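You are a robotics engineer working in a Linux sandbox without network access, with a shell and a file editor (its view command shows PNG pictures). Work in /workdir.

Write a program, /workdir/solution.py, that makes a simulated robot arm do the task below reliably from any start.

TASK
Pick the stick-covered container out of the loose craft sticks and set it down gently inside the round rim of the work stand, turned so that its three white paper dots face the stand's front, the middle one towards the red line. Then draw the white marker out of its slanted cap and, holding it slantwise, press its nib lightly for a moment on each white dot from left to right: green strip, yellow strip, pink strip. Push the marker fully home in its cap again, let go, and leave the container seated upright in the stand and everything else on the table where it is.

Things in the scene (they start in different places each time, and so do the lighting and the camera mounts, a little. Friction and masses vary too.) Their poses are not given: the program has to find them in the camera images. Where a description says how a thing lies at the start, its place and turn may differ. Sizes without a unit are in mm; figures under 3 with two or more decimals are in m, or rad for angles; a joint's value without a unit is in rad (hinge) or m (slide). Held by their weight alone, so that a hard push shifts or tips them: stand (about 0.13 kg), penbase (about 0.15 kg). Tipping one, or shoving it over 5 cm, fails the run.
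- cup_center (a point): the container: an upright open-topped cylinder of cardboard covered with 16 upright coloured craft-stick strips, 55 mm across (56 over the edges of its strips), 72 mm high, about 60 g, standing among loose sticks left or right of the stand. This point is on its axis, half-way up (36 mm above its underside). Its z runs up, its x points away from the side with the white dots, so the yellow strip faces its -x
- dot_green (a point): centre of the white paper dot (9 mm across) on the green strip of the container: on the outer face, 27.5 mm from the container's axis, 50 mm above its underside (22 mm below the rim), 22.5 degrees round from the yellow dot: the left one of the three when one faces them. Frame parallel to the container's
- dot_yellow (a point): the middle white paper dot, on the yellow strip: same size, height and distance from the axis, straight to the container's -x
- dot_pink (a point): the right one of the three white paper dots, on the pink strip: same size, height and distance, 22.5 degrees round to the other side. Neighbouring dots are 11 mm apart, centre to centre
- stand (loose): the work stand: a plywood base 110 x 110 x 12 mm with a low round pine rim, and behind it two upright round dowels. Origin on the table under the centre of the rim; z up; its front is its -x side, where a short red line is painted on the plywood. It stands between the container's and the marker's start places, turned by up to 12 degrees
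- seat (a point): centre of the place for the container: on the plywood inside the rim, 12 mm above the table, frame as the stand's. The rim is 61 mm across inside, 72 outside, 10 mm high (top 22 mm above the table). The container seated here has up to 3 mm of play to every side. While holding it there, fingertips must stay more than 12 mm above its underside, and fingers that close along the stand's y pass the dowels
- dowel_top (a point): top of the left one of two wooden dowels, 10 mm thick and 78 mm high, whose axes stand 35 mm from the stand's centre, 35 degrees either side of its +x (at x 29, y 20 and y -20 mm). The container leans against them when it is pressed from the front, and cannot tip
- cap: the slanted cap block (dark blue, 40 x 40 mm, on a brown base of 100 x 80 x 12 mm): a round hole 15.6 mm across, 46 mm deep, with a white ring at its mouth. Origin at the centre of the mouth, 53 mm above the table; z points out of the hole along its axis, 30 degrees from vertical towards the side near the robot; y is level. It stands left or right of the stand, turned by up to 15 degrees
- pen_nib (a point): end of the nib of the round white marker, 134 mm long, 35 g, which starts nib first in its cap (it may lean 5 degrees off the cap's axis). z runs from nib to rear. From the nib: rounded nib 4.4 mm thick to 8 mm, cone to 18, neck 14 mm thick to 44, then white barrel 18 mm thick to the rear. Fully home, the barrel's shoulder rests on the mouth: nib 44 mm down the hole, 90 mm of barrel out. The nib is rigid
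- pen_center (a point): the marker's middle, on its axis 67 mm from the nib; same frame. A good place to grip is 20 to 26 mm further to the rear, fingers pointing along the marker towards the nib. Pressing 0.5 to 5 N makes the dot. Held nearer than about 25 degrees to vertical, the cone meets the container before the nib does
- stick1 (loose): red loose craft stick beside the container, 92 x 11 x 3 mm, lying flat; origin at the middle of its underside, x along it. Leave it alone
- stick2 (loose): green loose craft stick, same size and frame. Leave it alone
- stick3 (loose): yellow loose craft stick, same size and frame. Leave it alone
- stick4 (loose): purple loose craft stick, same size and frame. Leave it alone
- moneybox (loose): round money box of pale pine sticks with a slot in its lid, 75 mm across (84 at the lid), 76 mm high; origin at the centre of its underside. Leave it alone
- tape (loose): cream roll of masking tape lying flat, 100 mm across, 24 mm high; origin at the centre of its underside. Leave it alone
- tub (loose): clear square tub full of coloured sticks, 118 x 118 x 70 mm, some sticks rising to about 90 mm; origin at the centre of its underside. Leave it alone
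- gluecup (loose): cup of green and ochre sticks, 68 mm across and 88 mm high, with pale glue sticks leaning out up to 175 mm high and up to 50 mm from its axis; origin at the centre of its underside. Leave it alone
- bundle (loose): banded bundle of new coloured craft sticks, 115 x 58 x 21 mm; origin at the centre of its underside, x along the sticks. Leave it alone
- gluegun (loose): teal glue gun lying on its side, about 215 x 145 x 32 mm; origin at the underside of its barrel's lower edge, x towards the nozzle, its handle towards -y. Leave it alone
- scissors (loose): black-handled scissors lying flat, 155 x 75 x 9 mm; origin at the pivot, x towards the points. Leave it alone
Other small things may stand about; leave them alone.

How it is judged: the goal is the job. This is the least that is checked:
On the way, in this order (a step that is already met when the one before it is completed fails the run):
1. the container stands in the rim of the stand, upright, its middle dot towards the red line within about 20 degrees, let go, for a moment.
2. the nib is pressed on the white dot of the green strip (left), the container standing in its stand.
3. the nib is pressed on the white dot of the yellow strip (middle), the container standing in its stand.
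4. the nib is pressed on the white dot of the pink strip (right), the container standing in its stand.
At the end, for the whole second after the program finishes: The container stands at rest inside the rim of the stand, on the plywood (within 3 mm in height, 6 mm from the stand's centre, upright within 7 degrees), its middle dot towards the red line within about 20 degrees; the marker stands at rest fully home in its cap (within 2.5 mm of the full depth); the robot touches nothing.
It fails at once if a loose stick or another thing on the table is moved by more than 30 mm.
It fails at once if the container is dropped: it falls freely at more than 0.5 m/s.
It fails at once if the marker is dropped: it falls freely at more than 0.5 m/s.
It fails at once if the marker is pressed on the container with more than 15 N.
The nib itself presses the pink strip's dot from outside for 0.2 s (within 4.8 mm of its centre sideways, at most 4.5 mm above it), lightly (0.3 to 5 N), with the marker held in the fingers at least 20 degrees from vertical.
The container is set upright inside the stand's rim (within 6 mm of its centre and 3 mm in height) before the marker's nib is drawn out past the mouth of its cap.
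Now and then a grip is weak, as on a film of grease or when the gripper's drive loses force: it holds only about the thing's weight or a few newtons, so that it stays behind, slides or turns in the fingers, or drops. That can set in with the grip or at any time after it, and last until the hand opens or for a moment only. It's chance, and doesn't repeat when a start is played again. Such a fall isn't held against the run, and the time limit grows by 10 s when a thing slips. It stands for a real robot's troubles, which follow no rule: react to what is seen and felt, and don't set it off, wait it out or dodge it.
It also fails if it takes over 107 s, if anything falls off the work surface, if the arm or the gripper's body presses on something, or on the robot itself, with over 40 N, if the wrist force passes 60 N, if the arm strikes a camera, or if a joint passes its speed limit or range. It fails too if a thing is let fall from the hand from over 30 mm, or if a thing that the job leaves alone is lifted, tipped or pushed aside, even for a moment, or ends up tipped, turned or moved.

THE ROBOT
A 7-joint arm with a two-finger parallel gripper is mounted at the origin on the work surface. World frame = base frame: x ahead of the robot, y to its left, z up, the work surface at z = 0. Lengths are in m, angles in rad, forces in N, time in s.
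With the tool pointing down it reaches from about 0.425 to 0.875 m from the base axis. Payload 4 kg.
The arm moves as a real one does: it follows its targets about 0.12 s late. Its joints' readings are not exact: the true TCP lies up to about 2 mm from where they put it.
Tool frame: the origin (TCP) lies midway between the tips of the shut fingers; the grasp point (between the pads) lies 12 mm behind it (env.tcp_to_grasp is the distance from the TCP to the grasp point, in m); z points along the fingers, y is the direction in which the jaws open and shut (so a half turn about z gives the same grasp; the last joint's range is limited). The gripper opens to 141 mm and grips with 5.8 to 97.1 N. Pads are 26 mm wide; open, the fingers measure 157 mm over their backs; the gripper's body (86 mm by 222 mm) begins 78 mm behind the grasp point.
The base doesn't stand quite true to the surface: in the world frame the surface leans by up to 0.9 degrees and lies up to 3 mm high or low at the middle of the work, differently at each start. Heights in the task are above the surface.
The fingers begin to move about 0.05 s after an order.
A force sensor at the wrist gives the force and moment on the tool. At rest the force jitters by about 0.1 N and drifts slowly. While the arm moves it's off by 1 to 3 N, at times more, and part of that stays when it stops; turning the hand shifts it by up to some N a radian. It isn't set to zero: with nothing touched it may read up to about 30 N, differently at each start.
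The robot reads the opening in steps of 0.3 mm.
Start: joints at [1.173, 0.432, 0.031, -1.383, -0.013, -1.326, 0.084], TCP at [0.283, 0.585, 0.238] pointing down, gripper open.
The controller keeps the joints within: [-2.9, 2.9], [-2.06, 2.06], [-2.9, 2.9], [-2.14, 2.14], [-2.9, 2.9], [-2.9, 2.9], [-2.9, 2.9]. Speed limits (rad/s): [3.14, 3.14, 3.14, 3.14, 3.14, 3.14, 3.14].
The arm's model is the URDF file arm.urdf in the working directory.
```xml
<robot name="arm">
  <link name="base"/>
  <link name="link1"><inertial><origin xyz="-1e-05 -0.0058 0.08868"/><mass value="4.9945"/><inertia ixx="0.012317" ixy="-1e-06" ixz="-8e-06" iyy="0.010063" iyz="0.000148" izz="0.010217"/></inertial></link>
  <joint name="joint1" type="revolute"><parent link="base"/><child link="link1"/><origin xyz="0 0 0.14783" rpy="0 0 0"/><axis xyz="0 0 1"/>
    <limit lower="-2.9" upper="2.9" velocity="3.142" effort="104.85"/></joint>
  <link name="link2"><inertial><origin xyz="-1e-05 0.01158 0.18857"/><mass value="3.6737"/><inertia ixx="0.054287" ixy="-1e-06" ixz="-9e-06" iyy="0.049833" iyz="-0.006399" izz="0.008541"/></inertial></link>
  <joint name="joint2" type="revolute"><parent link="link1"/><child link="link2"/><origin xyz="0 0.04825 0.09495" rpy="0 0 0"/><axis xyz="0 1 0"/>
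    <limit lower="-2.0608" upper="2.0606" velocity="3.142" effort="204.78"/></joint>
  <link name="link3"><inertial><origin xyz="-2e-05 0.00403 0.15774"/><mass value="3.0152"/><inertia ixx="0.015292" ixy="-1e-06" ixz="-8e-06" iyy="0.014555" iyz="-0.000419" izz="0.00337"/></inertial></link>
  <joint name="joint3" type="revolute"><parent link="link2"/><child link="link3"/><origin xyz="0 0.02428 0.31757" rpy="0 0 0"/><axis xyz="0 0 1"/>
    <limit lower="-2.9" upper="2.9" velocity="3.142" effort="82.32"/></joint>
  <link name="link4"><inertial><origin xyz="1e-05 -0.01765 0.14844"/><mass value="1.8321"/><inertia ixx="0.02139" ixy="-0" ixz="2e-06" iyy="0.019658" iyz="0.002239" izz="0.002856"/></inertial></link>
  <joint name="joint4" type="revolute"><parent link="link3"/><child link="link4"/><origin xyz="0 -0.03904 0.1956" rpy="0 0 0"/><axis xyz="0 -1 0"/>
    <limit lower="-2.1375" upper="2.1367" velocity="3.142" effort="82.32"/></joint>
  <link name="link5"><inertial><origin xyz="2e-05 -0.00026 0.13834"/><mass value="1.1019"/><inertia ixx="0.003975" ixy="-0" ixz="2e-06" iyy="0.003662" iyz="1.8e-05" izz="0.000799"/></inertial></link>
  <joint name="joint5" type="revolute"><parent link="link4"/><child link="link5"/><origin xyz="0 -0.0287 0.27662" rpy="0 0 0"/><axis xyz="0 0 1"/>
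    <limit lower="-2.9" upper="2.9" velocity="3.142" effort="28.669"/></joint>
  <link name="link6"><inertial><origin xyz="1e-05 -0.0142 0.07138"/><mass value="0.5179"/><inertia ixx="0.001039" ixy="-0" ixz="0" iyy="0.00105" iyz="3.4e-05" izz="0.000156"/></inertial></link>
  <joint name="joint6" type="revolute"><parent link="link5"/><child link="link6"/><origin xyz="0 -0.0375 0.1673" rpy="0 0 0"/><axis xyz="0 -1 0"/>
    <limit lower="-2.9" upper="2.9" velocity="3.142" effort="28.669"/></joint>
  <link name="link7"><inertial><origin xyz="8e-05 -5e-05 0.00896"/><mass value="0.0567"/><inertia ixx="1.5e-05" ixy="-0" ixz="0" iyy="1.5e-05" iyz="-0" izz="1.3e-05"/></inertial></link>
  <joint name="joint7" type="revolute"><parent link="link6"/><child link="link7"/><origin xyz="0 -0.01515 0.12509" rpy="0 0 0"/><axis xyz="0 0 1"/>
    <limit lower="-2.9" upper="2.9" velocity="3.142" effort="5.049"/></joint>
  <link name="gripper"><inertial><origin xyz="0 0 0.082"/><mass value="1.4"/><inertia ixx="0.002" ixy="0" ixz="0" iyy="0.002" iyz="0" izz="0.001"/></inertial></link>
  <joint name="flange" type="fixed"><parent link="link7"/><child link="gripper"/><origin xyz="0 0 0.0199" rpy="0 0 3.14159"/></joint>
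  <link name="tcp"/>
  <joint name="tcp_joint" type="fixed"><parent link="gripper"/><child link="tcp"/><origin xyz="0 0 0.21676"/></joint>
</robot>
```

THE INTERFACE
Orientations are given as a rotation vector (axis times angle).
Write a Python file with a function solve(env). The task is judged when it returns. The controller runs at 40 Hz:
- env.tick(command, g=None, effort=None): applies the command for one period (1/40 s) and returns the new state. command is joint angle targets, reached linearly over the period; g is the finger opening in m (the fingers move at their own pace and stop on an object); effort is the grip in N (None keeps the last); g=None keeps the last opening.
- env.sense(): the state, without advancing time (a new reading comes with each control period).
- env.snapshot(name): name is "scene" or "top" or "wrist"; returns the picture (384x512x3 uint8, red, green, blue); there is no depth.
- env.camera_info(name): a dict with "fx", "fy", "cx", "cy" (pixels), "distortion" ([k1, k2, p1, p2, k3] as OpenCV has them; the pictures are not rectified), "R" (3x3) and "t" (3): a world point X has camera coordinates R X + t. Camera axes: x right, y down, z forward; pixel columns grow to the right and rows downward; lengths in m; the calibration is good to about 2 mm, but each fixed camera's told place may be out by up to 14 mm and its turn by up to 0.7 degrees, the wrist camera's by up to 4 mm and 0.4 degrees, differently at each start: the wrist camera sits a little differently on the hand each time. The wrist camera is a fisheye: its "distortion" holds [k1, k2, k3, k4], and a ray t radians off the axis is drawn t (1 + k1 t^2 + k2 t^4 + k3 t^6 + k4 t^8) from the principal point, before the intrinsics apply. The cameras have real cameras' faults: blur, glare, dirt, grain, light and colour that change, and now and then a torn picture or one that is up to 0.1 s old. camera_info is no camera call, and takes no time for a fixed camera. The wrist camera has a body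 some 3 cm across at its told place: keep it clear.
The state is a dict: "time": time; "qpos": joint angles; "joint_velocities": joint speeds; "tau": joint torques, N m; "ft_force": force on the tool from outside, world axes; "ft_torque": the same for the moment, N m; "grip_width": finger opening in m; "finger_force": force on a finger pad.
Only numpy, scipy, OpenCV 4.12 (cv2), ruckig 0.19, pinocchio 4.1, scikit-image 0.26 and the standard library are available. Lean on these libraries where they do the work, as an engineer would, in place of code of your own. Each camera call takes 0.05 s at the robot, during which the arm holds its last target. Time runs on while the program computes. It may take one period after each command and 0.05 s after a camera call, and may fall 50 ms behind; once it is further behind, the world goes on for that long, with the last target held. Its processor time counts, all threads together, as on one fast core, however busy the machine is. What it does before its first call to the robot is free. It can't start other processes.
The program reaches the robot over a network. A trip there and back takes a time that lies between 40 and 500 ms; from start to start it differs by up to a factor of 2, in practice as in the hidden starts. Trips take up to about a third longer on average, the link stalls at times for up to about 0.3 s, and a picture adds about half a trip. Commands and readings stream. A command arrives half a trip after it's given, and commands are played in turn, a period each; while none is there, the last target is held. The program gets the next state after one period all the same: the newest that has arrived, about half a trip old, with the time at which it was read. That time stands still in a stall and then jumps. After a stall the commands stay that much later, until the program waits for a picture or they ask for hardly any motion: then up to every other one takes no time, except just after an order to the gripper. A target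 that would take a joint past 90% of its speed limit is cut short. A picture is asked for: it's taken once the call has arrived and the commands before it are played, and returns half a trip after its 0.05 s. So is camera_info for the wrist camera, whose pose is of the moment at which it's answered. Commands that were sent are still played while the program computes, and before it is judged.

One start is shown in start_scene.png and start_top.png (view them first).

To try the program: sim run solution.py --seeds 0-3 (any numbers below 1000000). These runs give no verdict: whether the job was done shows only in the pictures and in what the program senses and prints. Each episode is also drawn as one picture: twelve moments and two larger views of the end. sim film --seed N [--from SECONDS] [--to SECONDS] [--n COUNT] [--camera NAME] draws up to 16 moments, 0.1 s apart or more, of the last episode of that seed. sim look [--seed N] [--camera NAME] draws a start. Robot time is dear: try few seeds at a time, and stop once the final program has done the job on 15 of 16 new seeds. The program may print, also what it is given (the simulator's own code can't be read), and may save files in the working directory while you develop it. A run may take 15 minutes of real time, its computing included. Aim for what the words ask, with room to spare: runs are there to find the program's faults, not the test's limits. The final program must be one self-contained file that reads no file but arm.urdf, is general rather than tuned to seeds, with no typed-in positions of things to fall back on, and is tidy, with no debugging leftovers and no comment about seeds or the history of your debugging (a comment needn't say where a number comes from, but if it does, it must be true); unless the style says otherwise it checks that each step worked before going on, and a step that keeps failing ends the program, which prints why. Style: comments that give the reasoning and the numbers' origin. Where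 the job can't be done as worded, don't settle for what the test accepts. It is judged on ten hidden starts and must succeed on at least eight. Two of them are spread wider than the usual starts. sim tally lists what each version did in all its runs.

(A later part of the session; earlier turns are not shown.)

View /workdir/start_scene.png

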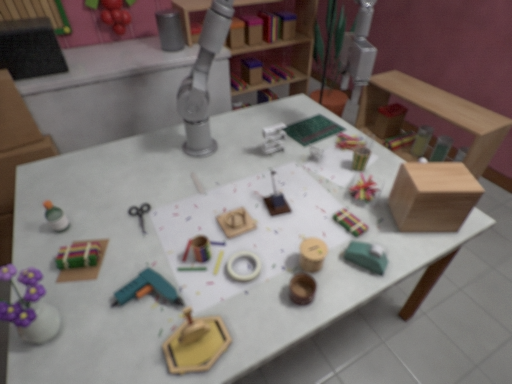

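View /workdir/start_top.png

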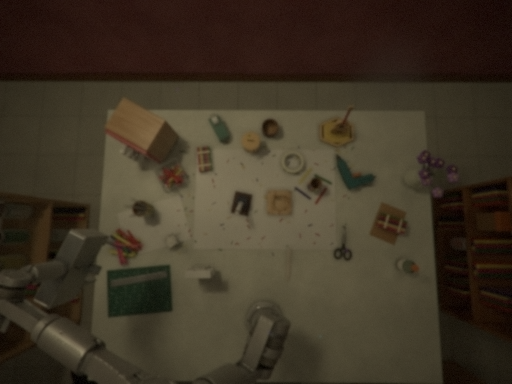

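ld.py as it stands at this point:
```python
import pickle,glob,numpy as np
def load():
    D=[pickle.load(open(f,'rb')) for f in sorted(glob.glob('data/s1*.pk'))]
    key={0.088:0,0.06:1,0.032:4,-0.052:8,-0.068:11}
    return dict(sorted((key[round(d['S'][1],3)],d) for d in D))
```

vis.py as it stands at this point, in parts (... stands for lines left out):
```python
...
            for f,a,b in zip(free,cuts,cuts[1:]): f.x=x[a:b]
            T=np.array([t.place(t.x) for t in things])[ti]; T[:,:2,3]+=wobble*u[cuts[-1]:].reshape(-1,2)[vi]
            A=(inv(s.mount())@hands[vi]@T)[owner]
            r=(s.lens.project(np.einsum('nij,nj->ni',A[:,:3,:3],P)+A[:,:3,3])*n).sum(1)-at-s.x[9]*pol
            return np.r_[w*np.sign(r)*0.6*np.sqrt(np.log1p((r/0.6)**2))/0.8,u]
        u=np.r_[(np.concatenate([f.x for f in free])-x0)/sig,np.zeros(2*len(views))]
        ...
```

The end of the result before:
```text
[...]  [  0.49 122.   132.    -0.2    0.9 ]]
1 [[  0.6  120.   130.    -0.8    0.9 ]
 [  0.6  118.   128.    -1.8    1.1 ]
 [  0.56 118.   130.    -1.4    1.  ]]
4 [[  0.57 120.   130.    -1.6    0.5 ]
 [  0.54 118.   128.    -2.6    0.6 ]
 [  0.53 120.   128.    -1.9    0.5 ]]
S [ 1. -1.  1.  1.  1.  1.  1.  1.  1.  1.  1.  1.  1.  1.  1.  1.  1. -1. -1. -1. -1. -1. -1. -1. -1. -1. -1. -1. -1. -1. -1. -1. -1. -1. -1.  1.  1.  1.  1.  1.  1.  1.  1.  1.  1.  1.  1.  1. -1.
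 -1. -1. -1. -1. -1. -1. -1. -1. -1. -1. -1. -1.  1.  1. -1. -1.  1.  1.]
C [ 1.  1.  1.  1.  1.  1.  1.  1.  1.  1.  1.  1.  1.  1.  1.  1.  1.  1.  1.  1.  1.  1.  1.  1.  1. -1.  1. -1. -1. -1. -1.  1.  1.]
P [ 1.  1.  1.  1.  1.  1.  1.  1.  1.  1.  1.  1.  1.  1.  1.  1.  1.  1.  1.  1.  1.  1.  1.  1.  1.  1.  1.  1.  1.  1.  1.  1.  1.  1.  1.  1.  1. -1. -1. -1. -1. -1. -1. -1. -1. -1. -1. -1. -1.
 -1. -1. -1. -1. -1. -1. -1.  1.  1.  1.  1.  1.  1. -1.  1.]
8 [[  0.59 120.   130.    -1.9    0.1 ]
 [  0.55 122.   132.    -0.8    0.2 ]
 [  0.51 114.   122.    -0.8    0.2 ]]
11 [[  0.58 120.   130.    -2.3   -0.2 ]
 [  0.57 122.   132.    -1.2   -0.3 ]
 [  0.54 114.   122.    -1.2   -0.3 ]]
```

```bash
cd /workdir; cat > solution.py <<'E'
"""Seat the stick-covered container in its stand, dot it with the marker, and recap the marker."""
import itertools

import cv2
import numpy as np
import pinocchio as pin
from numpy.linalg import inv, norm
from scipy import ndimage
from scipy.optimize import least_squares

cv2.setNumThreads(1)


class Failure(Exception):
    """A step cannot be done; the message says why."""


# ---------------------------------------------------------------- geometry

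def frame(p=(0, 0, 0), yaw=0.0, pitch=0.0, roll=0.0):
    T = np.eye(4)
    T[:3, :3], T[:3, 3] = pin.rpy.rpyToMatrix(roll, pitch, yaw), p
    return T


def apply(T, points):
    return np.asarray(points) @ T[:3, :3].T + T[:3, 3]


def wrap(angle):
    return (angle + np.pi) % (2 * np.pi) - np.pi


def heading(angle):
    return np.array([np.cos(angle), np.sin(angle), 0.0])


def hand_frame(pose):
    """A hand pose is (x, y, z, yaw, tilt): the TCP, the heading of the camera's side of the
    hand, and the fingers' lean from straight down towards that heading."""
    return frame(pose[:3], pose[3], -pose[4], np.pi)


def shifted(pose, offset):
    return pose + np.r_[offset, 0, 0]


# ---------------------------------------------------------------- the arm

DT = 1 / 40
MODEL = pin.buildModelFromUrdf("arm.urdf")
DATA = MODEL.createData()
TCP = MODEL.getFrameId("tcp")
JOINT_RANGE = MODEL.upperPositionLimit - 0.025    # a margin for the servo's overshoot


def fk(q):
    pin.framesForwardKinematics(MODEL, DATA, np.asarray(q, float))
    return DATA.oMf[TCP].homogeneous.copy()


def ik(pose, q):
    """Newton's method from q. The spare freedom is spent on joint 3 = 0, an upright elbow."""
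    T, q = hand_frame(pose), np.array(q, float)
    for _ in range(40):
        A = fk(q)
        error = np.r_[T[:3, 3] - A[:3, 3], pin.log3(T[:3, :3] @ A[:3, :3].T), -q[2]]
        if abs(error).max() < 1e-5:
            return q
        J = np.vstack([pin.computeFrameJacobian(MODEL, DATA, q, TCP, pin.LOCAL_WORLD_ALIGNED), np.eye(7)[2]])
        step = np.linalg.solve(J.T @ J + 1e-6 * np.eye(7), J.T @ error)
        q += step * min(1, 0.4 / abs(step).max())
    return np.full(7, np.inf)


def reachable(pose, margin=0.0):
    bearing = np.arctan2(pose[1], pose[0])
    q = ik(pose, [bearing, 0.4, 0, -1.7, 0, -1.0, bearing - pose[3]])
    return bool((abs(q) < JOINT_RANGE - margin).all())


def wrist_yaw(yaw, position):
    """The version of a heading, give or take full turns, nearest to the middle of joint 7's
    range. The arm's plane passes 48 mm to the side of the base axis (URDF)."""
    middle = np.arctan2(position[1], position[0]) + np.arcsin(0.048 / norm(position[:2]))
    return middle + wrap(yaw - middle)


class Arm:
    def __init__(self, env):
        self.env = env
        self.state = env.sense()
        self.q = np.array(self.state["qpos"])
        T = fk(self.q)
        self.pose = np.r_[T[:3, 3], np.arctan2(T[1, 0], T[0, 0]), 0.0]
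        self.history = [self.state]
        self.opening, self.effort = None, None

    def tick(self):
        self.state = self.env.tick(self.q, self.opening, self.effort)
        if self.state["time"] > self.history[-1]["time"]:     # a stalled link repeats its last reading
            self.history.append(self.state)

    def hold(self, seconds):
        for _ in range(round(seconds / DT)):
            self.tick()

    def recent(self, key, count):
        return np.array([s[key] for s in self.history[-count:]])

    def tcp(self):
        return fk(self.state["qpos"])[:3, 3]

    def joints_for(self, pose, q):
        q = ik(pose, q)
        if not (abs(q) < JOINT_RANGE).all():
            raise Failure(f"the hand pose {np.round(pose, 3)} is out of reach")
        return q

    def step_to(self, pose):
        self.q, self.pose = self.joints_for(pose, self.q), np.array(pose)
        self.tick()

    def move(self, *poses, speed=0.45):
        """Straight minimum-jerk legs through the poses, overlapping a little at the corners.
        Such a leg peaks at 1.875 times its mean speed and at 5.77 distance / duration^2."""
        legs = np.diff([self.pose, *poses], axis=0)
        length, turn = norm(legs[:, :3], axis=1), abs(legs[:, 3:]).max(1)
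        spans = np.max([1.875 * length / speed, np.sqrt(5.77 * length / 1.0),
                        1.875 * turn / 2.0, np.sqrt(5.77 * turn / 7.0), np.full(len(legs), 0.3)], axis=0)
        starts = np.r_[0, np.cumsum(spans[:-1] - 0.3 * np.minimum(spans[:-1], spans[1:]))]
        total, pace = starts[-1] + spans[-1], 1.0
        while True:
            times = np.linspace(0, total, int(np.ceil(total * pace / DT)) + 1)[1:]
            u = np.clip((times[:, None] - starts) / spans, 0, 1)
            path = self.pose + (10 * u ** 3 - 15 * u ** 4 + 6 * u ** 5) @ legs
            joints = [self.q]
            for pose in path:
                joints.append(self.joints_for(pose, joints[-1]))
            load = abs(np.diff(joints[1:], axis=0)).max() / DT / (0.75 * MODEL.velocityLimit[0])
            if load <= 1:
                break
            pace *= 1.05 * load
        for self.pose, self.q in zip(path, joints[1:]):
            self.tick()

    def settle(self, within=0.001, drift=0.003, timeout=1.5):
        """Wait until the readings show the hand at its target and nearly still (drift in m/s)."""
        for _ in range(round(timeout / DT)):
            self.tick()
            old, new = self.history[-min(5, len(self.history))], self.history[-1]
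            A, B = fk(old["qpos"]), fk(new["qpos"])
            travel = norm(A[:3, 3] - B[:3, 3]) + 0.08 * norm(A[:3, 0] - B[:3, 0])   # the camera is 8 cm off the axis
            if norm(B[:3, 3] - self.pose[:3]) < within and travel <= drift * (new["time"] - old["time"]) \
                    and abs(new["qpos"] - self.q).max() < 0.02:
                return

    def grip(self, opening, effort=None):
        """Move the fingers, wait until they stop, and return the opening."""
        self.opening, self.effort = opening, effort
        start = self.state["time"]
        for _ in range(round(2.5 / DT)):
            self.tick()
            if self.state["time"] > start + 0.5 and np.ptp(self.recent("grip_width", 6)) < 0.0004:
                break
        return self.state["grip_width"]

    def tare(self):
        """The force sensor's offset changes with every move, so it is read anew at rest."""
        self.settle(0.0007, 0.002)
        self.hold(0.2)
        return self.recent("ft_force", 8).mean(0)

    def force(self, zero, count=3):
        return self.recent("ft_force", count).mean(0) - zero

    def creep(self, direction, distance, speed, stop):
        """Advance steadily until stop() is true (returns True) or the distance is used up."""
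        start, gone, rate = self.pose, 0.0, 0.0
        while gone < distance:
            rate = min(speed, rate + speed / 6)
            gone = min(distance, gone + rate * DT)
            self.step_to(shifted(start, gone * direction))
            if stop():
                return True
        for _ in range(round(0.35 / DT)):      # the arm and the readings trail the commands
            self.tick()
            if stop():
                return True
        return False

    def look(self, still=True):
        """A wrist picture, with the joint reading that arrives along with it."""
        if still:
            self.settle(within=0.006)
        image = self.env.snapshot("wrist")
        self.state = self.env.sense()
        return View(image, self.state["qpos"], self.state["grip_width"])


# ---------------------------------------------------------------- outlines of the things
# An outline is a function of the camera's position in the thing's frame. It returns the edges
# in sight as rows (point, tangent, contrast). Contrast is +1 where a loop is darker inside than
# outside, -1 for the reverse, 0 where that depends on the light. Sizes are the task's, unless
# marked as measured, which means fitted to wrist pictures.

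STRIP = np.pi / 8
CUP_RADIUS, CUP_HEIGHT = 0.0275, 0.072
CUP_BORE = 0.0232                   # measured
SEAT_HEIGHT, RIM_HEIGHT = 0.012, 0.022
DOT_HEIGHT = 0.050
DOWELS = [0.035 * heading(np.radians(a))[:2] for a in (35, -35)]
CAP_SLANT = np.radians(30)
MOUTH = frame((0, 0, 0.053), pitch=-CAP_SLANT)      # in the frame of the table point under it
PEN_NECK, PEN_RADIUS, NIB_RADIUS = 0.044, 0.009, 0.0022
PEN_BAND = (0.120, 0.130)           # measured: a dark band near the marker's rear


def line(a, b, step=0.003, contrast=0):
    a, b = np.array(a, float), np.array(b, float)
    count = max(2, int(norm(b - a) / step))
    u = (np.arange(count)[:, None] + 0.5) / count
    return np.hstack([a + (b - a) * u, np.tile([*(b - a) / norm(b - a), contrast], (count, 1))])


def circle(radius, z, count, contrast=0):
    a = np.arange(count) * 2 * np.pi / count
    c, s, one = np.cos(a), np.sin(a), np.ones(count)
    return np.c_[radius * c, radius * s, z * one, -s, c, 0 * one, contrast * one]


def rectangle(x0, x1, half_y, z, step, contrast=0):
    corners = [(x0, -half_y, z), (x1, -half_y, z), (x1, half_y, z), (x0, half_y, z)]
    return np.vstack([line(corners[i - 1], corners[i], step, contrast) for i in range(4)])


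def flanks(eye, radius, z0, z1, step, centre=(0, 0), end_radius=None, contrast=0):
    """The two silhouette lines of a rod or a slender cone along z."""
    d = eye[:2] - centre
    if norm(d) < 1.5 * radius:
        return np.zeros((0, 7))
    rows = []
    for side in (-1, 1):
        out = heading(np.arctan2(d[1], d[0]) + side * np.arccos(radius / norm(d)))[:2]
        ends = [(*(centre + radius * out), z0), (*(centre + (end_radius or radius) * out), z1)]
        rows.append(line(*ends[::side], step, contrast))
    return np.vstack(rows)


def transformed(T, edges):
    return np.hstack([apply(T, edges[:, :3]), edges[:, 3:6] @ T[:3, :3].T, edges[:, 6:]])


def facing(points, eye):
    """Cosine between the outward normal of a wall round the z axis and the way to the eye."""
    to_eye = eye - points[..., :3]
    return (points[..., :2] * to_eye[..., :2]).sum(-1) / norm(points[..., :2], axis=-1) / norm(to_eye, axis=-1)


def slab(start, ray, low, high):
    ray = np.where(abs(ray) < 1e-9, 1e-9, ray)
    a, b = (low - start) / ray, (high - start) / ray
    return np.minimum(a, b), np.maximum(a, b)


def behind_box(edges, eye, low, high):
    enter, leave = slab(edges[:, :3], eye - edges[:, :3], np.array(low), np.array(high))
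    return np.maximum(enter.max(1), 0) < np.minimum(leave.min(1), 1)


def behind_rod(edges, eye, radius, z0, z1, centre=(0, 0)):
    ray = eye - edges[:, :3]
    enter, leave = slab(edges[:, 2], ray[:, 2], z0, z1)
    enter, leave = np.maximum(enter, 0), np.minimum(leave, 1)
    p, d = edges[:, :2] - centre, ray[:, :2]
    nearest = np.clip(-(p * d).sum(1) / ((d * d).sum(1) + 1e-12), enter, np.maximum(enter, leave))
    return (enter < leave) & (norm(p + nearest[:, None] * d, axis=1) < radius)


# The rim's top catches more light than its walls and the shade at their feet.
STAND_TOPS = np.vstack([rectangle(-0.055, 0.055, 0.055, SEAT_HEIGHT, 0.004),
                        circle(0.0305, RIM_HEIGHT, 48, +1), circle(0.036, RIM_HEIGHT, 40, -1)])
RED_LINE = np.vstack([line((-0.053, -0.0018, SEAT_HEIGHT), (-0.040, -0.0018, SEAT_HEIGHT), 0.002, +1),
                      line((-0.040, 0.0018, SEAT_HEIGHT), (-0.053, 0.0018, SEAT_HEIGHT), 0.002, +1)])   # measured


def stand_outline(eye):
    edges = STAND_TOPS
    for centre in DOWELS:
        edges = edges[~behind_rod(edges, eye, 0.007, 0, 0.079, centre)]
    return np.vstack([edges, RED_LINE] + [flanks(eye, 0.005, 0.026, 0.076, 0.006, c) for c in DOWELS])


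def filled_stand_outline(eye):
    edges = stand_outline(eye)
    return edges[~behind_rod(edges, eye, 0.0325, SEAT_HEIGHT, 0.087)]


CUP_MOUTH = circle(CUP_BORE, CUP_HEIGHT, 64, +1)
CUP_TOP, CUP_FOOT = circle(CUP_RADIUS, CUP_HEIGHT, 32), circle(CUP_RADIUS, 0, 32)
CUP_SEAMS = np.vstack([line(0.028 * heading(a) + (0, 0, 0.018), 0.028 * heading(a) + (0, 0, 0.068), 0.007)
                       for a in (np.arange(16) + 0.5) * STRIP])


def plain_cup_outline(eye):
    """The edges that do not depend on how the container is turned."""
    return np.vstack([CUP_MOUTH, CUP_TOP[facing(CUP_TOP, eye) < -0.05], CUP_FOOT[facing(CUP_FOOT, eye) > 0.1],
                      flanks(eye, CUP_RADIUS, 0.004, 0.068, 0.006)])


def cup_outline(eye):
    return np.vstack([plain_cup_outline(eye), CUP_SEAMS[facing(CUP_SEAMS, eye) > 0.17]])


def seated_cup_outline(eye):
    edges = cup_outline(eye)
    hidden = edges[:, 2] < 0.014
    for centre in DOWELS:
        hidden |= behind_rod(edges, eye, 0.0065, 0, 0.067, centre)
    return edges[~hidden]


# Measured: the base's middle lies 6 mm beyond the mouth, and the white ring is 24 mm across.
CAP_BASE = transformed(inv(MOUTH), rectangle(-0.044, 0.056, 0.04, 0.012, 0.003, +1))
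CAP_BLOCK = np.vstack([rectangle(-0.02, 0.02, 0.02, 0, 0.003), circle(0.012, 0, 24, -1)]
                      + [line((x, y, 0), (x, y, -0.025)) for x in (-0.02, 0.02) for y in (-0.02, 0.02)])


def cap_outline(eye):
    eye = apply(inv(MOUTH), eye)
    edges = np.vstack([CAP_BASE[~behind_box(CAP_BASE, eye, (-0.0225, -0.0225, -0.06), (0.0225, 0.0225, 0.002))],
                       CAP_BLOCK[~behind_box(CAP_BLOCK, eye, (-0.0195, -0.0195, -0.06), (0.0195, 0.0195, -0.0005))]])
    return transformed(MOUTH, edges[~behind_rod(edges, eye, 0.0105, 0.001, 0.092)])


PEN_RINGS = np.vstack([circle(PEN_RADIUS, z, 28) for z in PEN_BAND])


def capped_pen_outline(eye):
    return np.vstack([flanks(eye, PEN_RADIUS, 0.050, 0.116, 0.005), flanks(eye, PEN_RADIUS, 0.121, 0.129, 0.0015),
                      PEN_RINGS[facing(PEN_RINGS, eye) > 0.15]])


# The strips' colours as the wrist camera sees them, anticlockwise from the one with the middle dot.
PAINT = dict(Y=(215, 200, 70), P=(215, 85, 110), K=(45, 45, 48), V=(65, 55, 135),
             O=(215, 120, 65), G=(50, 135, 60), R=(200, 50, 50))
STRIP_COLOURS = np.array([PAINT[c] for c in "YPKVOGYKRKYPOVKG"], float)


# ---------------------------------------------------------------- the top camera

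def overhead_candidates(image, info):
    """Likely table positions of stand, cap and container, as lists of (score, xy), best first.
    The picture is flattened onto the table and divided by the table's own shade, which takes out
    light and colour. The stand is then a tan square, the cap's base a dark oblong, and the
    container's mouth a dark brown disc. The camera's errors leave these up to 3 cm out."""
    step = 0.004
    X, Y = np.meshgrid(np.arange(0.26, 0.96, step), np.arange(-0.58, 0.58, step), indexing="ij")
    K = np.array([[info["fx"], 0, info["cx"]], [0, info["fy"], info["cy"]], [0, 0, 1]])

    def flattened(height):
        P = np.dstack([X, Y, np.full_like(X, height)]) @ np.asarray(info["R"]).T + info["t"]
        flat = sample(image, ((P / P[..., 2:]) @ K.T)[..., :2])
        small = cv2.resize(flat, None, fx=0.25, fy=0.25, interpolation=cv2.INTER_AREA)
        table = ndimage.median_filter(ndimage.grey_closing(small, (9, 9, 1)), (5, 5, 1))
        relative = flat / (cv2.resize(table.astype(np.float32), flat.shape[1::-1]) + 1)
        shade = relative.mean(2)
        return np.clip(1 - shade, 0, 1), (relative[..., 0] - relative[..., 2]) / (shade + 0.3)

    def likeness(feature, full_contrast, inside, size):
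        n = int(size / step)
        u, v = np.mgrid[-n:n + 1, -n:n + 1] * step
        padded = cv2.copyMakeBorder(feature, n, n, n, n, cv2.BORDER_REPLICATE)
        best = 0
        for a in np.radians([-14, -7, 0, 7, 14]):
            shape = inside(u * np.cos(a) + v * np.sin(a), v * np.cos(a) - u * np.sin(a))
            shape = cv2.GaussianBlur(shape.astype(np.float32), (0, 0), 1)
            contrast = cv2.matchTemplate(padded, shape, cv2.TM_CCOEFF) / (shape.var() * shape.size)
            best = np.maximum(best, cv2.matchTemplate(padded, shape, cv2.TM_CCOEFF_NORMED)
                              * np.clip(contrast / full_contrast, 0, 1))
        return best

    dark, tan = flattened(SEAT_HEIGHT)
    high_dark, high_tan = flattened(CUP_HEIGHT)
    scores = dict(stand=likeness(tan, 0.08, lambda u, v: (abs(u) < 0.055) & (abs(v) < 0.055), 0.075),
                  cap=likeness(dark, 0.25, lambda u, v: (abs(u) < 0.05) & (abs(v) < 0.04), 0.068),
                  cup=likeness(high_dark, 0.25, lambda u, v: np.hypot(u, v) < CUP_RADIUS, 0.048)
                  * np.clip(cv2.blur(high_tan, (7, 7)) / 0.06, 0, 1))
    radius = np.hypot(X, Y)
    workable = (radius > 0.38) & (radius < 0.86) & (abs(Y) < X)
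    found = {}
    for name, score in scores.items():
        score = score * workable
        tops = (score == ndimage.maximum_filter(score, 15)) & (score > 0.2)
        order = np.argsort(-score[tops])[:5]
        found[name] = list(zip(score[tops][order], np.c_[X[tops], Y[tops]][order]))
    return found


def best_layout(candidates):
    """The best-scoring choice that has the stand between the other two, as the task says."""
    best, best_score = None, 0
    for (a, stand), (b, cap), (c, cup) in itertools.product(*(candidates[k] for k in ("stand", "cap", "cup"))):
        sideways = np.array([cap[1], cup[1]]) - stand[1]
        if sideways.prod() < 0 and abs(sideways).min() > 0.06:
            # They stand roughly abreast; the look-alikes are further back.
            score = a + b + c - 1.5 * max(0, np.ptp([stand[0], cap[0], cup[0]]) - 0.2)
            if score > best_score:
                best, best_score = dict(stand=stand, cap=cap, cup=cup), score
    return best


# ---------------------------------------------------------------- the wrist camera

LAST_ROW = 241      # the gripper's body fills the picture below this row


def sample(image, uv):
    grid = uv.reshape(len(uv), -1, 2).astype(np.float32)
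    return cv2.remap(image, grid, None, cv2.INTER_LINEAR, borderMode=cv2.BORDER_REPLICATE).reshape(*uv.shape[:-1], -1)


class View:
    def __init__(self, picture, q, opening):
        self.picture = picture
        self.image = cv2.GaussianBlur(picture[:256].astype(np.float32), (0, 0), 0.6)
        self.hand, self.opening = fk(q), opening
        self._grain = None

    def grain(self):
        """Edge direction as a doubled-angle vector. Its length saturates with the contrast, so
        that the faint edges of an overexposed picture count about as much as bold ones."""
        if self._grain is None:
            smooth = cv2.GaussianBlur(self.image, (0, 0), 0.8)
            gx, gy = cv2.Sobel(smooth, -1, 1, 0, scale=1 / 8), cv2.Sobel(smooth, -1, 0, 1, scale=1 / 8)
            xx, xy, yy = (cv2.transform(a * b, np.full((1, 3), 1 / 3)) for a, b in ((gx, gx), (gx, gy), (gy, gy)))
            strength = np.sqrt(xx + yy)
            gain = 1 / ((strength + 5) * (strength + 1e-3))
            self._grain = np.dstack([(xx - yy) * gain, 2 * xy * gain])
        return self._grain


class Thing:
    """An outline, and the unknowns x (with their prior spread) that place(x) turns into its frame."""

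    def __init__(self, outline, place, x, spread, views=()):
        self.outline, self.place, self.views = outline, place, list(views)
        self.x, self.prior, self.spread = np.array(x, float), np.array(x, float), np.array(spread, float)

    @property
    def T(self):
        return self.place(self.x)


class Vision:
    """Fits outlines to wrist pictures. Its own unknowns are the camera's shift and turn on the
    hand (6), the table's height and two slopes, and the pixels by which glare eats into the dark
    side of an edge. Pictures from opposite headings make the camera's shift observable."""

    def __init__(self, info, q):
        self.focal, self.centre = np.array([info["fx"], info["fy"]]), np.array([info["cx"], info["cy"]])
        self.distortion = np.asarray(info["distortion"])
        told = np.eye(4)
        told[:3, :3], told[:3, 3] = info["R"], info["t"]
        self.told_mount = inv(told @ fk(q))
        self.x, self.prior = np.zeros(10), np.zeros(10)
        self.spread = np.array([0.002] * 3 + [0.003] * 3 + [0.002, 0.008, 0.008, 0.3])   # half the task's bounds

    def mount(self):
        return self.told_mount @ pin.exp6(self.x[:6]).homogeneous

    def on_table(self, x):
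        """The frame of a thing that stands on the table at (x, y, yaw)."""
        height, slope_x, slope_y = self.x[6:9]
        z = height + slope_x * (x[0] - 0.6) + slope_y * x[1]
        return frame((x[0], x[1], z), 0, -slope_x, slope_y) @ frame(yaw=x[2])

    def project(self, P):
        r = np.hypot(P[..., 0], P[..., 1]) + 1e-12
        t = np.arctan2(r, P[..., 2])
        k, t2 = self.distortion, t * t
        bent = t * (1 + t2 * (k[0] + t2 * (k[1] + t2 * (k[2] + t2 * k[3]))))
        return P[..., :2] * (bent / r)[..., None] * self.focal + self.centre

    def in_sight(self, P, view):
        """Pixels of camera-frame points, and which are in the picture and clear of the fingers."""
        uv = self.project(P)
        clear = (uv > 6).all(1) & (uv < (505, LAST_ROW)).all(1)
        mount, half = self.mount(), view.opening / 2
        for near, far in ((half - 0.002, half + 0.012), (-half - 0.012, -half + 0.002)):
            clear &= ~behind_box(apply(mount, P), mount[:3, 3], (-0.015, near, -0.09), (0.015, far, 0.003))
        return uv, clear

    def predict(self, thing, view, T):
        """The edges in sight, their pixels and normals, and their share of the whole outline."""
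        to_camera = inv(view.hand @ self.mount()) @ T
        edges = thing.outline(inv(to_camera)[:3, 3])
        seen = transformed(to_camera, edges)
        uv, clear = self.in_sight(seen[:, :3], view)
        along = (self.project(seen[:, :3] + 1e-4 * seen[:, 3:6]) - uv) / 1e-4
        length = norm(along, axis=1)
        clear &= length > 100       # pixels per metre: an edge seen end-on has no direction
        normal = np.c_[-along[:, 1], along[:, 0]] / (length[:, None] + 1e-9)
        return edges[clear], uv[clear], normal[clear], clear.mean()

    def good_views(self, thing, views, share=0.7):
        """The views that show most of the thing, from within 45 degrees of overhead."""
        T, mount = thing.T, self.mount()
        rays = [(v.hand @ mount)[:3, 3] - T[:3, 3] for v in views]
        return [v for v, ray in zip(views, rays) if norm(ray[:2]) < ray[2] and self.predict(thing, v, T)[3] > share]

    def score(self, thing, view, T, shifts):
        """How well the picture's edges line up with the outline, for each level shift of it."""
        edges, uv, normal, _ = self.predict(thing, view, T)
        if len(edges) < 12:
            return np.zeros(len(shifts))
        if len(shifts) > 1:
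            edges, uv, normal = edges[::2], uv[::2], normal[::2]
        camera = inv(view.hand @ self.mount())
        P = apply(camera @ T, edges[:, :3])
        flow = np.stack([self.project(P + 0.01 * d) - self.project(P - 0.01 * d) for d in camera[:3, :2].T]) / 0.02
        at = (shifts.astype(np.float32) @ flow.reshape(2, -1).astype(np.float32)) + uv.astype(np.float32).ravel()
        doubled = np.c_[normal[:, 0] ** 2 - normal[:, 1] ** 2, 2 * normal.prod(1)].astype(np.float32)
        return sample(view.grain(), at.reshape(len(shifts), -1, 2)).reshape(len(shifts), -1) @ doubled.ravel() / len(uv)

    def quality(self, thing, views=None):
        return np.mean([self.score(thing, v, thing.T, np.zeros((1, 2)))[0] for v in views or thing.views] or [0])

    def search(self, thing, yaws, reach, slack):
        """Try every position within reach and every yaw. Until the camera is calibrated the views
        disagree, so each may stray by slack. Moves the thing; returns the score and a frame per view."""
        step = 0.002
        grid = np.arange(-reach, reach + 1e-6, step)
        shifts = np.stack(np.meshgrid(grid, grid, indexing="ij"), -1).reshape(-1, 2)

        def at(shift, yaw):
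            return np.r_[thing.x[:2] + shift, yaw, thing.x[3:]]

        maps = np.array([[self.score(thing, v, thing.place(at(0, a)), shifts) for a in yaws] for v in thing.views])
        square, width = (*maps.shape[:2], len(grid), len(grid)), 2 * round(slack / step) + 1
        pooled = ndimage.maximum_filter(maps.reshape(square), (1, 1, width, width)).mean(0)
        centred = pooled + 0.1 * ndimage.uniform_filter(pooled, (1, width, width))   # breaks the pooling's ties
        turn, place = divmod(np.argmax(centred), len(shifts))
        near = abs(shifts - shifts[place]).max(1) < slack + 1e-6
        each = [at(shifts[np.argmax(np.where(near, m[turn], -1))], yaws[turn]) for m in maps]
        thing.x = np.median(each, axis=0)
        thing.prior[:3] = thing.x[:3]
        return pooled[turn].ravel()[place], [thing.place(x) for x in each]

    def match(self, thing, view, reach, T):
        """For each outline point, the best picture edge within reach pixels along its normal."""
        edges, uv, normal, _ = self.predict(thing, view, T)
        if len(edges) < 8:
            return None
        across = np.arange(-reach - 1, reach + 1.01, 0.5)
        tangent = np.c_[normal[:, 1], -normal[:, 0]]
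        taps = (uv[:, None, None] + across[:, None, None] * normal[:, None, None]
                + np.array([[-1], [0], [1]]) * tangent[:, None, None])
        profile = sample(view.image, taps).mean(2)
        slope, across = profile[:, 2:] - profile[:, :-2], across[1:-1]
        strength = np.sqrt((slope ** 2).mean(2))
        sign = slope.mean(2) / (strength + 1e-6)
        middle = strength[:, 1:-1]
        merit = ((middle >= strength[:, :-2]) & (middle > strength[:, 2:]) & (sign[:, 1:-1] * edges[:, 6:] >= 0)) \
            * middle / (middle + 12) * np.exp(-(across[1:-1] / reach) ** 2)
        row, k = np.arange(len(uv)), merit.argmax(1) + 1
        before, peak, after = (strength[row, k + j] for j in (-1, 0, 1))
        offset = across[k] + 0.25 * (before - after) / np.minimum(before - 2 * peak + after, -1e-6)
        ok = (merit.max(1) > 0) & (peak > 4)        # grey levels per pixel; less is grain
        return dict(thing=thing, view=view, point=edges[ok, :3], normal=normal[ok], sign=sign[row, k][ok],
                    at=((uv * normal).sum(1) + offset)[ok], weight=(peak / (peak + 12))[ok])

    def adjust(self, matches, free, wobble=0.0005):
        """Robust least squares for the unknowns of everything in free. Each view may also wobble
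        sideways a little, since the joint readings are not exact."""
        matches = [m for m in matches if m and len(m["point"])]
        if not matches:
            return
        views = list(dict.fromkeys(m["view"] for m in matches))
        things = list(dict.fromkeys(m["thing"] for m in matches))
        view_of, thing_of = [views.index(m["view"]) for m in matches], [things.index(m["thing"]) for m in matches]
        owner = np.repeat(np.arange(len(matches)), [len(m["point"]) for m in matches])
        point, normal, sign, at, weight = (np.concatenate([m[key] for m in matches])
                                           for key in ("point", "normal", "sign", "at", "weight"))
        to_hand = inv([m["view"].hand for m in matches])
        prior, spread, now = (np.concatenate([getattr(f, key) for f in free]) for key in ("prior", "spread", "x"))
        cuts = np.cumsum([len(f.x) for f in free])

        def residuals(u):
            for f, x in zip(free, np.split(prior + u[:cuts[-1]] * spread, cuts)):
                f.x = x
            T = np.array([t.T for t in things])[thing_of]
            T[:, :2, 3] += wobble * u[cuts[-1]:].reshape(-1, 2)[view_of]
            A = (inv(self.mount()) @ to_hand @ T)[owner]
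            uv = self.project(np.einsum("nij,nj->ni", A[:, :3, :3], point) + A[:, :3, 3])
            miss = (uv * normal).sum(1) - at - self.x[9] * sign
            return np.r_[0.75 * weight * np.sign(miss) * np.sqrt(np.log1p((miss / 0.6) ** 2)), u]   # Cauchy, 0.6 pixel

        start = np.r_[(now - prior) / spread, np.zeros(2 * len(views))]
        residuals(least_squares(residuals, start, method="lm", max_nfev=3 * (len(start) + 1)).x)

    def refine(self, things, calibrate=False, reaches=(2.5, 2, 1.5), wobble=0.0005):
        for reach in reaches:
            self.adjust([self.match(t, v, reach, t.T) for t in things for v in t.views],
                        [*things, self] if calibrate else things, wobble)

    def strip_turn(self, cup):
        """The yaw that best lays the strips' colours over the container's wall, its mean
        correlation, and its lead over any yaw more than a strip away."""
        per_strip = 8
        count = 16 * per_strip
        angles = np.arange(count) * 2 * np.pi / count
        heights = [0.020, 0.027, 0.034, 0.040, 0.060, 0.065]      # above the stand's rim, and not on the dots
        wall = np.array([[CUP_RADIUS * heading(a) + (0, 0, z) for z in heights] for a in angles])
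        painted = ndimage.gaussian_filter1d(STRIP_COLOURS[np.round((angles - np.pi) / STRIP).astype(int) % 16],
                                            1.2, axis=0, mode="wrap")
        turned = np.array([np.roll(painted, k, 0) for k in range(count)])
        total, weights = np.zeros(count), 1e-9
        for view in cup.views:
            to_camera = inv(view.hand @ self.mount()) @ cup.T
            uv, clear = self.in_sight(apply(to_camera, wall.reshape(-1, 3)), view)
            weight = np.clip(facing(wall, inv(to_camera)[:3, 3]) - 0.1, 0, 0.3) * clear.reshape(count, -1)
            w = weight.sum(1)[:, None]
            if (w > 0).sum() < 3 * per_strip:
                continue
            seen = (sample(view.image, uv.reshape(count, -1, 2)) * weight[..., None]).sum(1) / (w + 1e-9)
            # Shading and glare change brightness more than hue, so half of the grey is dropped.
            a, b = (c - 0.5 * c.mean(-1, keepdims=True) for c in (seen, turned))
            a, b = (c - (c * w).sum(-2, keepdims=True) / w.sum() for c in (a, b))
            total += w.sum() * (w * a * b).sum((1, 2)) / np.sqrt((w * a * a).sum() * (w * b * b).sum((1, 2)) + 1e-9)
            weights += w.sum()
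        fit = total / weights
        best = np.argmax(fit)
        rival = fit[abs(wrap(angles - angles[best])) > STRIP].max()
        return wrap(cup.x[2] + angles[best]), fit[best], fit[best] - rival


# ---------------------------------------------------------------- the job

LOOK_HEIGHT = 0.165     # the fingertips clear the capped marker (136 mm), the tallest thing nearby
CUP_GRIP_DEPTH = 0.022
CARRY_HEIGHT = 0.031
PEN_GRIP = 0.087
PEN_IN_HAND = np.radians(40)


class Job:
    def __init__(self, env):
        self.env, self.arm = env, Arm(env)
        self.vision = Vision(env.camera_info("wrist"), self.arm.q)
        self.views = []

    def say(self, text):
        print(f"{self.arm.state['time']:5.1f} s  {text}")

    def viewpoint(self, xy, yaw, height=LOOK_HEIGHT):
        """A pose for a picture, pushed outwards if the elbow cannot fold that far."""
        pose = np.r_[xy[:2], height, 0, 0]
        middle = wrist_yaw(np.arctan2(xy[1], xy[0]), pose)
        pose[3] = np.clip(wrist_yaw(yaw, pose), middle - 2.6, middle + 2.6)
        for _ in range(30):
            if reachable(pose, 0.02):
                break
            pose[:2] *= 1.015 if norm(pose[:2]) < 0.6 else 0.985
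        return pose

    def look_from(self, *poses):
        self.arm.move(*poses)
        return self.arm.look()

    # ------------------------------------------------------------ finding the things

    def survey(self):
        for _ in range(3):
            candidates = overhead_candidates(self.env.snapshot("top"), self.env.camera_info("top"))
            if best_layout(candidates):
                break
        for _ in range(3):
            layout = best_layout(candidates)
            if not layout:
                break
            self.photograph(layout)
            missing = self.identify(layout)
            if not missing:
                return
            for name in missing:
                self.say(f"no {name} at {layout[name].round(2)}")
                candidates[name] = [c for c in candidates[name] if norm(c[1] - layout[name]) > 0]
        raise Failure("the stand, the marker's cap and the container were not all found")

    def photograph(self, layout):
        """Five pictures on the way from cap to container; most show two or three of the things."""
        cap, stand, cup = layout["cap"], layout["stand"], layout["cup"]
        side = np.sign(cup[1] - cap[1])
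        turn = side * np.radians(80)
        stops = [self.viewpoint(cap + (-0.02, 0), turn), self.viewpoint(stand + (0, -0.05 * side), 0),
                 self.viewpoint(stand + (0.01, 0.01 * side), -turn), self.viewpoint(cup + (0, 0.18 * side * (abs(cup[1]) < 0)), -turn),
                 self.viewpoint(cup + (0.03, -0.06 * side), 0)]
        self.arm.opening = 0.12
        for stop in stops:
            # From the start pose, stay above the glue sticks (175 mm) until nearly there.
            high = self.arm.pose[2] > LOOK_HEIGHT + 0.02
            self.views.append(self.look_from(*[np.r_[stop[:2], self.arm.pose[2], stop[3:]]] * high, stop))

    def identify(self, layout):
        """Fit the three things and calibrate the camera on them; returns those that are not there."""
        vision, things, matches, missing = self.vision, {}, [], []
        for name, outline, turn, least in (("cap", cap_outline, 25, 0.3), ("stand", stand_outline, 20, 0.15),
                                           ("cup", plain_cup_outline, 0, 0.3)):
            thing = things[name] = Thing(outline, vision.on_table, [*layout[name], 0], [0.05, 0.05, 1])
            thing.views = vision.good_views(thing, self.views[-5:])
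            score, frames = vision.search(thing, np.radians(np.arange(-turn, turn + 1, 5)), 0.044, 0.006) \
                if thing.views else (0, [])
            self.say(f"{name} {score:.2f} views {len(thing.views)}")
            if score < least:
                missing.append(name)
            matches += [vision.match(thing, v, 2.5, T) for v, T in zip(thing.views, frames)]
        if missing:
            return missing
        self.cap, self.stand, self.cup = things["cap"], things["stand"], things["cup"]
        vision.adjust(matches, [*things.values(), vision])
        for thing in things.values():
            thing.views = vision.good_views(thing, self.views, 0.5)
        vision.refine(list(things.values()), calibrate=True, reaches=(2.5, 2))
        if not self.read_strips(self.cup, cup_outline):
            return ["cup"]
        vision.refine(list(things.values()), calibrate=True, reaches=(2, 1.5))
        self.say(" ".join(f"{n} {t.x.round(4)} q {vision.quality(t):.2f}" for n, t in things.items()))
        self.say(f"cal {(vision.x * 1e3).round(1)}")
        return []

    def read_strips(self, cup, outline):
        yaw, fit, lead = self.vision.strip_turn(cup)
        self.say(f"strips {np.degrees(yaw):.1f} {fit:.2f} {lead:.2f}")
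        if fit < 0.5 or lead < 0.08:
            return False
        cup.x[2] = cup.prior[2] = yaw
        cup.outline = outline
        return True

    # ------------------------------------------------------------ the container

    def pick_cup(self):
        arm, vision, cup = self.arm, self.vision, self.cup

        def grasp(turn=0.0):
            p = apply(cup.T, (0, 0, CUP_HEIGHT - CUP_GRIP_DEPTH))
            return np.r_[p, wrist_yaw(cup.x[2] + turn, p), 0]

        turn = 0.0
        if not reachable(grasp(), 0.06):
            turn = -2 * STRIP * np.sign(grasp()[3] - wrist_yaw(0, grasp()))
        arm.opening = 0.085
        cup.views.append(self.look_from(shifted(grasp(turn), (0, 0, 0.055))))
        vision.refine([self.cap, self.stand, cup], calibrate=True, reaches=(2, 1.5))
        self.say(f"cup {cup.x.round(4)} {[round(vision.quality(cup, [v]), 2) for v in cup.views]}")
        pose = grasp(turn)
        arm.move(shifted(pose, (0, 0, 0.035)), pose, speed=0.15)
        arm.settle()
        self.say(f"width {arm.grip(0.0, 20):.4f}")
        arm.look(False)
        if turn:
            lifted = shifted(pose, (0, 0, 0.005))
            arm.move(lifted, lifted + (0, 0, 0, turn, 0), shifted(pose, (0, 0, 0.0005)) + (0, 0, 0, turn, 0))
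            arm.settle()
            arm.grip(0.075)
            arm.move(pose)
            arm.settle()
            self.say(f"width {arm.grip(0.0, 20):.4f}")
        arm.move(shifted(pose, (0, 0, CARRY_HEIGHT)), speed=0.1)
        arm.hold(0.2)
        arm.look(False)

    def place_cup(self):
        arm, stand = self.arm, self.stand

        def holding(x, y, z):
            p = apply(stand.T, (x, y, z + CUP_HEIGHT - CUP_GRIP_DEPTH))
            return np.r_[p, wrist_yaw(stand.x[2], p), 0]

        side = np.sign(arm.pose[1] - stand.x[1])
        ahead = np.clip(norm(stand.x[:2]) - 0.45, 0.025, 0.08)
        arm.move(holding(-ahead, side * 0.08, CARRY_HEIGHT), speed=0.2)
        arm.look(False)
        arm.move(holding(-0.015, 0, CARRY_HEIGHT), holding(0, 0, CARRY_HEIGHT - 0.003), speed=0.12)
        arm.look(False)
        zero = arm.tare()
        down = np.array([0, 0, -1.0])
        arm.creep(down, 0.012, 0.015, lambda: arm.force(zero)[2] > 3)
        hit = arm.creep(down, 0.009, 0.004, lambda: arm.force(zero)[2] > 1.5)
        self.say(f"touch {hit} at {(arm.tcp() - holding(0, 0, SEAT_HEIGHT)[:3]).round(4)} {arm.force(zero).round(1)}")
        arm.hold(0.3)
        self.say(f"force {arm.force(zero).round(1)}")
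        arm.grip(0.08)
        arm.move(shifted(arm.pose, (0, 0, 0.055)), speed=0.2)

    def inspect_cup(self):
        arm, vision, stand = self.arm, self.vision, self.stand
        arm.opening = 0.12
        views = [arm.look()]
        side = np.sign(self.cap.x[1] - stand.x[1])
        yaw = stand.x[2] + side * np.radians(125)
        views.append(self.look_from(self.viewpoint(stand.x[:2] + 0.02 * heading(yaw)[:2], yaw, 0.125)))
        self.stand = stand = Thing(filled_stand_outline, vision.on_table, stand.x, [0.002, 0.002, 0.02], views)
        self.cup = cup = Thing(seated_cup_outline, lambda x: vision.on_table(x) @ frame((0, 0, SEAT_HEIGHT + x[3])),
                               [*stand.x, 0], [0.01, 0.01, 1, 0.001], views)
        vision.refine([stand, cup])
        self.read_strips(cup, seated_cup_outline)
        vision.refine([stand, cup])
        self.say(f"stand {stand.x.round(4)} cup {cup.x.round(4)} q {vision.quality(stand):.2f} {vision.quality(cup):.2f}")

    # ------------------------------------------------------------ the marker

    def pen_pose(self, nib, yaw, slant):
        """The hand pose that puts the held marker's nib there, slanted so, pointing along yaw."""
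        axis = self.pen_in_hand[:3, 2]
        pose = np.r_[0, 0, 0, wrist_yaw(yaw, nib), slant - np.arctan2(-axis[0], -axis[2])]
        pose[:3] = nib - apply(hand_frame(pose), self.pen_in_hand[:3, 3])
        return pose

    def take_pen(self):
        arm, vision, cap = self.arm, self.vision, self.cap
        arm.opening = 0.06
        above = self.viewpoint(cap.x[:2] - 0.03 * heading(cap.x[2])[:2], cap.x[2])
        cap.views.append(self.look_from(np.r_[arm.pose[:2], LOOK_HEIGHT, arm.pose[3:]], above))
        vision.refine([cap])
        pen = Thing(capped_pen_outline,
                    lambda x: cap.T @ MOUTH @ frame(pitch=x[0], roll=x[1]) @ frame((0, 0, x[2] - PEN_NECK)),
                    [-0.03, 0, 0], [0.05, 0.03, 0.0005], cap.views)
        vision.refine([pen], reaches=(4, 2.5, 1.5))
        self.say(f"cap {cap.x.round(4)} pen {pen.x.round(4)} q {vision.quality(pen):.2f}")
        axis = pen.T[:3, 2]
        pose = np.r_[0, 0, 0, wrist_yaw(cap.x[2], cap.x), np.arccos(axis[2]) - PEN_IN_HAND]
        fingers = hand_frame(pose)[:3, 2]
        pose[:3] = apply(pen.T, (0, 0, PEN_GRIP)) + self.env.tcp_to_grasp * fingers
        arm.move(shifted(pose, -0.06 * fingers), pose, speed=0.2)
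        zero = arm.tare()
        self.say(f"width {arm.grip(0.0, 40):.4f} {arm.force(zero).round(1)}")
        self.pen_in_hand = inv(fk(arm.state["qpos"])) @ pen.T
        self.pen_in_hand[1, 3] = 0
        self.home = pose
        arm.look(False)
        arm.move(shifted(pose, 0.056 * axis), speed=0.06)
        arm.look()

    def press_dots(self):
        arm, cup = self.arm, self.cup
        slant = np.radians(36)
        yaw = self.stand.x[2]
        forward = heading(yaw)
        first = True
        for name, turn in (("green", -STRIP), ("yellow", 0), ("pink", STRIP)):
            out = heading(np.pi + turn)
            centre = apply(cup.T, (CUP_RADIUS + NIB_RADIUS) * out + (0, 0, DOT_HEIGHT))
            nib = centre + NIB_RADIUS * (np.sin(slant) * forward - (0, 0, np.cos(slant)))
            pose = self.pen_pose(nib - 0.005 * forward, yaw, slant)
            if first:
                high = shifted(pose, (0, 0, 0.05) - 0.01 * forward)
                arm.move(np.r_[arm.pose[:2], high[2], arm.pose[3:]], high, shifted(pose, -0.01 * forward), speed=0.3)
                arm.look()
                first = False
            arm.move(pose, speed=0.1)
            zero = arm.tare()
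            hit = arm.creep(forward, 0.013, 0.003, lambda: arm.force(zero, 4) @ forward < -0.7)
            self.say(f"{name} {hit} {(arm.tcp() - pose[:3]).round(4)} {arm.force(zero).round(2)}")
            arm.hold(0.7)
            self.say(f"{name} {hit} {(arm.tcp() - pose[:3]).round(4)} {arm.force(zero).round(2)}")
            arm.look(False)
            arm.move(pose)

    def return_pen(self):
        arm, cap = self.arm, self.cap
        mouth = cap.T @ MOUTH
        axis = mouth[:3, 2]
        home = self.pen_pose(apply(mouth, (0, 0, -PEN_NECK)), cap.x[2], np.arccos(axis[2]))
        before = shifted(home, 0.054 * axis)
        away = shifted(arm.pose, -0.012 * heading(arm.pose[3]))
        top = arm.pose[2] + 0.05
        arm.move(away, np.r_[away[:2], top, away[3:]], np.r_[before[:2], top, before[3:]], before, speed=0.3)
        arm.look()
        zero = arm.tare()
        arm.creep(-axis, 0.048, 0.02, lambda: arm.force(zero) @ axis > 4)
        hit = arm.creep(-axis, 0.010, 0.004, lambda: arm.force(zero) @ axis > 3)
        arm.hold(0.3)
        self.say(f"home {hit} {(arm.tcp() - home[:3]).round(4)} {arm.force(zero).round(1)}")
        arm.grip(0.05)
        arm.move(np.r_[shifted(arm.pose, -0.075 * hand_frame(arm.pose)[:3, 2])], speed=0.2)
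        arm.look()

    def run(self):
        self.survey()
        self.pick_cup()
        self.place_cup()
        self.inspect_cup()
        self.take_pen()
        self.press_dots()
        self.return_pen()
        self.say("done")


def solve(env):
    try:
        Job(env).run()
    except Failure as reason:
        print(f"Stopped: {reason}")
E
cat > wrap.py <<'E'


_solve = solve
def solve(env):
    import pickle, time, traceback, io, contextlib
    log = dict(ticks=[], snaps=[], infos={})
    class E:
        tcp_to_grasp = env.tcp_to_grasp
        def sense(s): return env.sense()
        def tick(s, q, g=None, e=None):
            st = env.tick(q, g, e); log['ticks'].append((np.array(q), g, st)); return st
        def snapshot(s, n):
            im = env.snapshot(n); log['snaps'].append((n, im, env.sense())); return im
        def camera_info(s, n):
            c = env.camera_info(n); log['infos'][n] = c; return c
    log['s0'] = env.sense()
    jobs = []
    init = Job.__init__
    def patched(self, e): jobs.append(self); init(self, e)
    Job.__init__ = patched
    buf = io.StringIO()
    try:
        with contextlib.redirect_stdout(buf): _solve(E())
    except Exception:
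        buf.write(traceback.format_exc())
    finally:
        j = jobs[0]
        log['cal'] = j.vision.x; log['out'] = buf.getvalue()
        for k in ('cap', 'stand', 'cup'):
            if hasattr(j, k): log[k] = getattr(j, k).x
        log['pih'] = getattr(j, 'pen_in_hand', None)
        name = 'data/r%d.pk' % (time.time() * 1000 % 1e8)
        pickle.dump(log, open(name, 'wb')); print(buf.getvalue() + name)
E
cat > go.sh <<'E'
cd /workdir; cat solution.py wrap.py > dev.py; sim run dev.py --seeds $1 2>&1 | tee -a runs.log
E
cat > t4.py <<'E'
from solution import *
from ld import load
import time
class A: state={'time':0}
for s,d in load().items():
    j=Job.__new__(Job); j.arm=A; j.vision=Vision(d['w'],d['q0']); V=[View(im,q,.14) for im,q in d['views']]
    lay=best_layout(overhead_candidates(*d['top']))
    order=sorted('SCP',key=lambda n:-d[n][1]); k={n:order.index(n)*3 for n in 'SCP'}
    f,b=(0,2) if order[0]=='C' else (2,0)
    j.views=[V[k['P']+f],V[k['S']+1],V[k['S']+b],V[k['C']+b],V[k['C']+1]]
    t=time.process_time(); print(s,j.identify(lay),time.process_time()-t)
E
export OMP_NUM_THREADS=1 OPENBLAS_NUM_THREADS=1; python3 t4.py
```

```text
  0.0 s  cap 0.65 views 3
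  0.0 s  stand 0.29 views 5
  0.0 s  cup 0.65 views 2
  0.0 s  strips 170.3 0.85 0.31
  0.0 s  cap [ 0.5688  0.2567 -0.2552] q 0.67 stand [ 0.584   0.0925 -0.2023] q 0.25 cup [ 0.4644 -0.154   3.0048] q 0.61
  0.0 s  cal [ -3.   -1.7   1.6   1.    5.9 -11.    2.    3.9   3.8  75.4]
0 [] 0.8776342959999999
  0.0 s  cap 0.60 views 4
  0.0 s  stand 0.54 views 5
  0.0 s  cup 0.65 views 2
  0.0 s  strips 160.6 0.88 0.36
  0.0 s  cap [0.624  0.1974 0.0114] q 0.60 stand [0.6445 0.0428 0.1756] q 0.54 cup [ 0.5329 -0.1501  2.8218] q 0.69
  0.0 s  cal [ -0.6  -1.   -0.8  -1.    7.8 -10.6  -0.5  -7.1  -0.2 -40.3]
1 [] 0.9063937660000001
  0.0 s  cap 0.66 views 2
  0.0 s  stand 0.54 views 3
  0.0 s  cup 0.66 views 3
  0.0 s  strips 68.7 0.88 0.37
  0.0 s  cap [ 0.505  -0.2763 -0.0038] q 0.65 stand [ 0.5174  0.034  -0.0471] q 0.54 cup [0.6299 0.2075 1.1782] q 0.65
  0.0 s  cal [ -1.4   0.5  -0.6  -0.8   3.4 -10.7  -0.7  -4.6   8.2 -60.3]
4 [] 0.617123667
  0.0 s  cap 0.61 views 2
  0.0 s  stand 0.57 views 4
  0.0 s  cup 0.73 views 3
  0.0 s  strips -141.3 0.85 0.20
  0.0 s  cap [ 0.4537 -0.2465 -0.135 ] q 0.59 stand [ 0.5666 -0.041   0.1025] q 0.57 cup [ 0.5987  0.1397 -2.4818] q 0.68
  0.0 s  cal [  -0.9   -1.5   -0.6   -0.9    0.7  -13.5   -0.2    0.     9.3 -109.5]
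8 [] 0.687773585
  0.0 s  cap 0.64 views 2
  0.0 s  stand 0.55 views 4
  0.0 s  cup 0.68 views 3
  0.0 s  strips 66.1 0.86 0.41
  0.0 s  cap [ 5.225e-01 -3.007e-01 -5.000e-04] q 0.63 stand [ 0.6501 -0.066  -0.1946] q 0.58 cup [0.6284 0.1163 1.1678] q 0.67
  0.0 s  cal [ -3.7  -3.   -2.6  -1.7   1.7 -13.7  -1.8   7.5   7.1 -71.5]
11 [] 0.80711858
```

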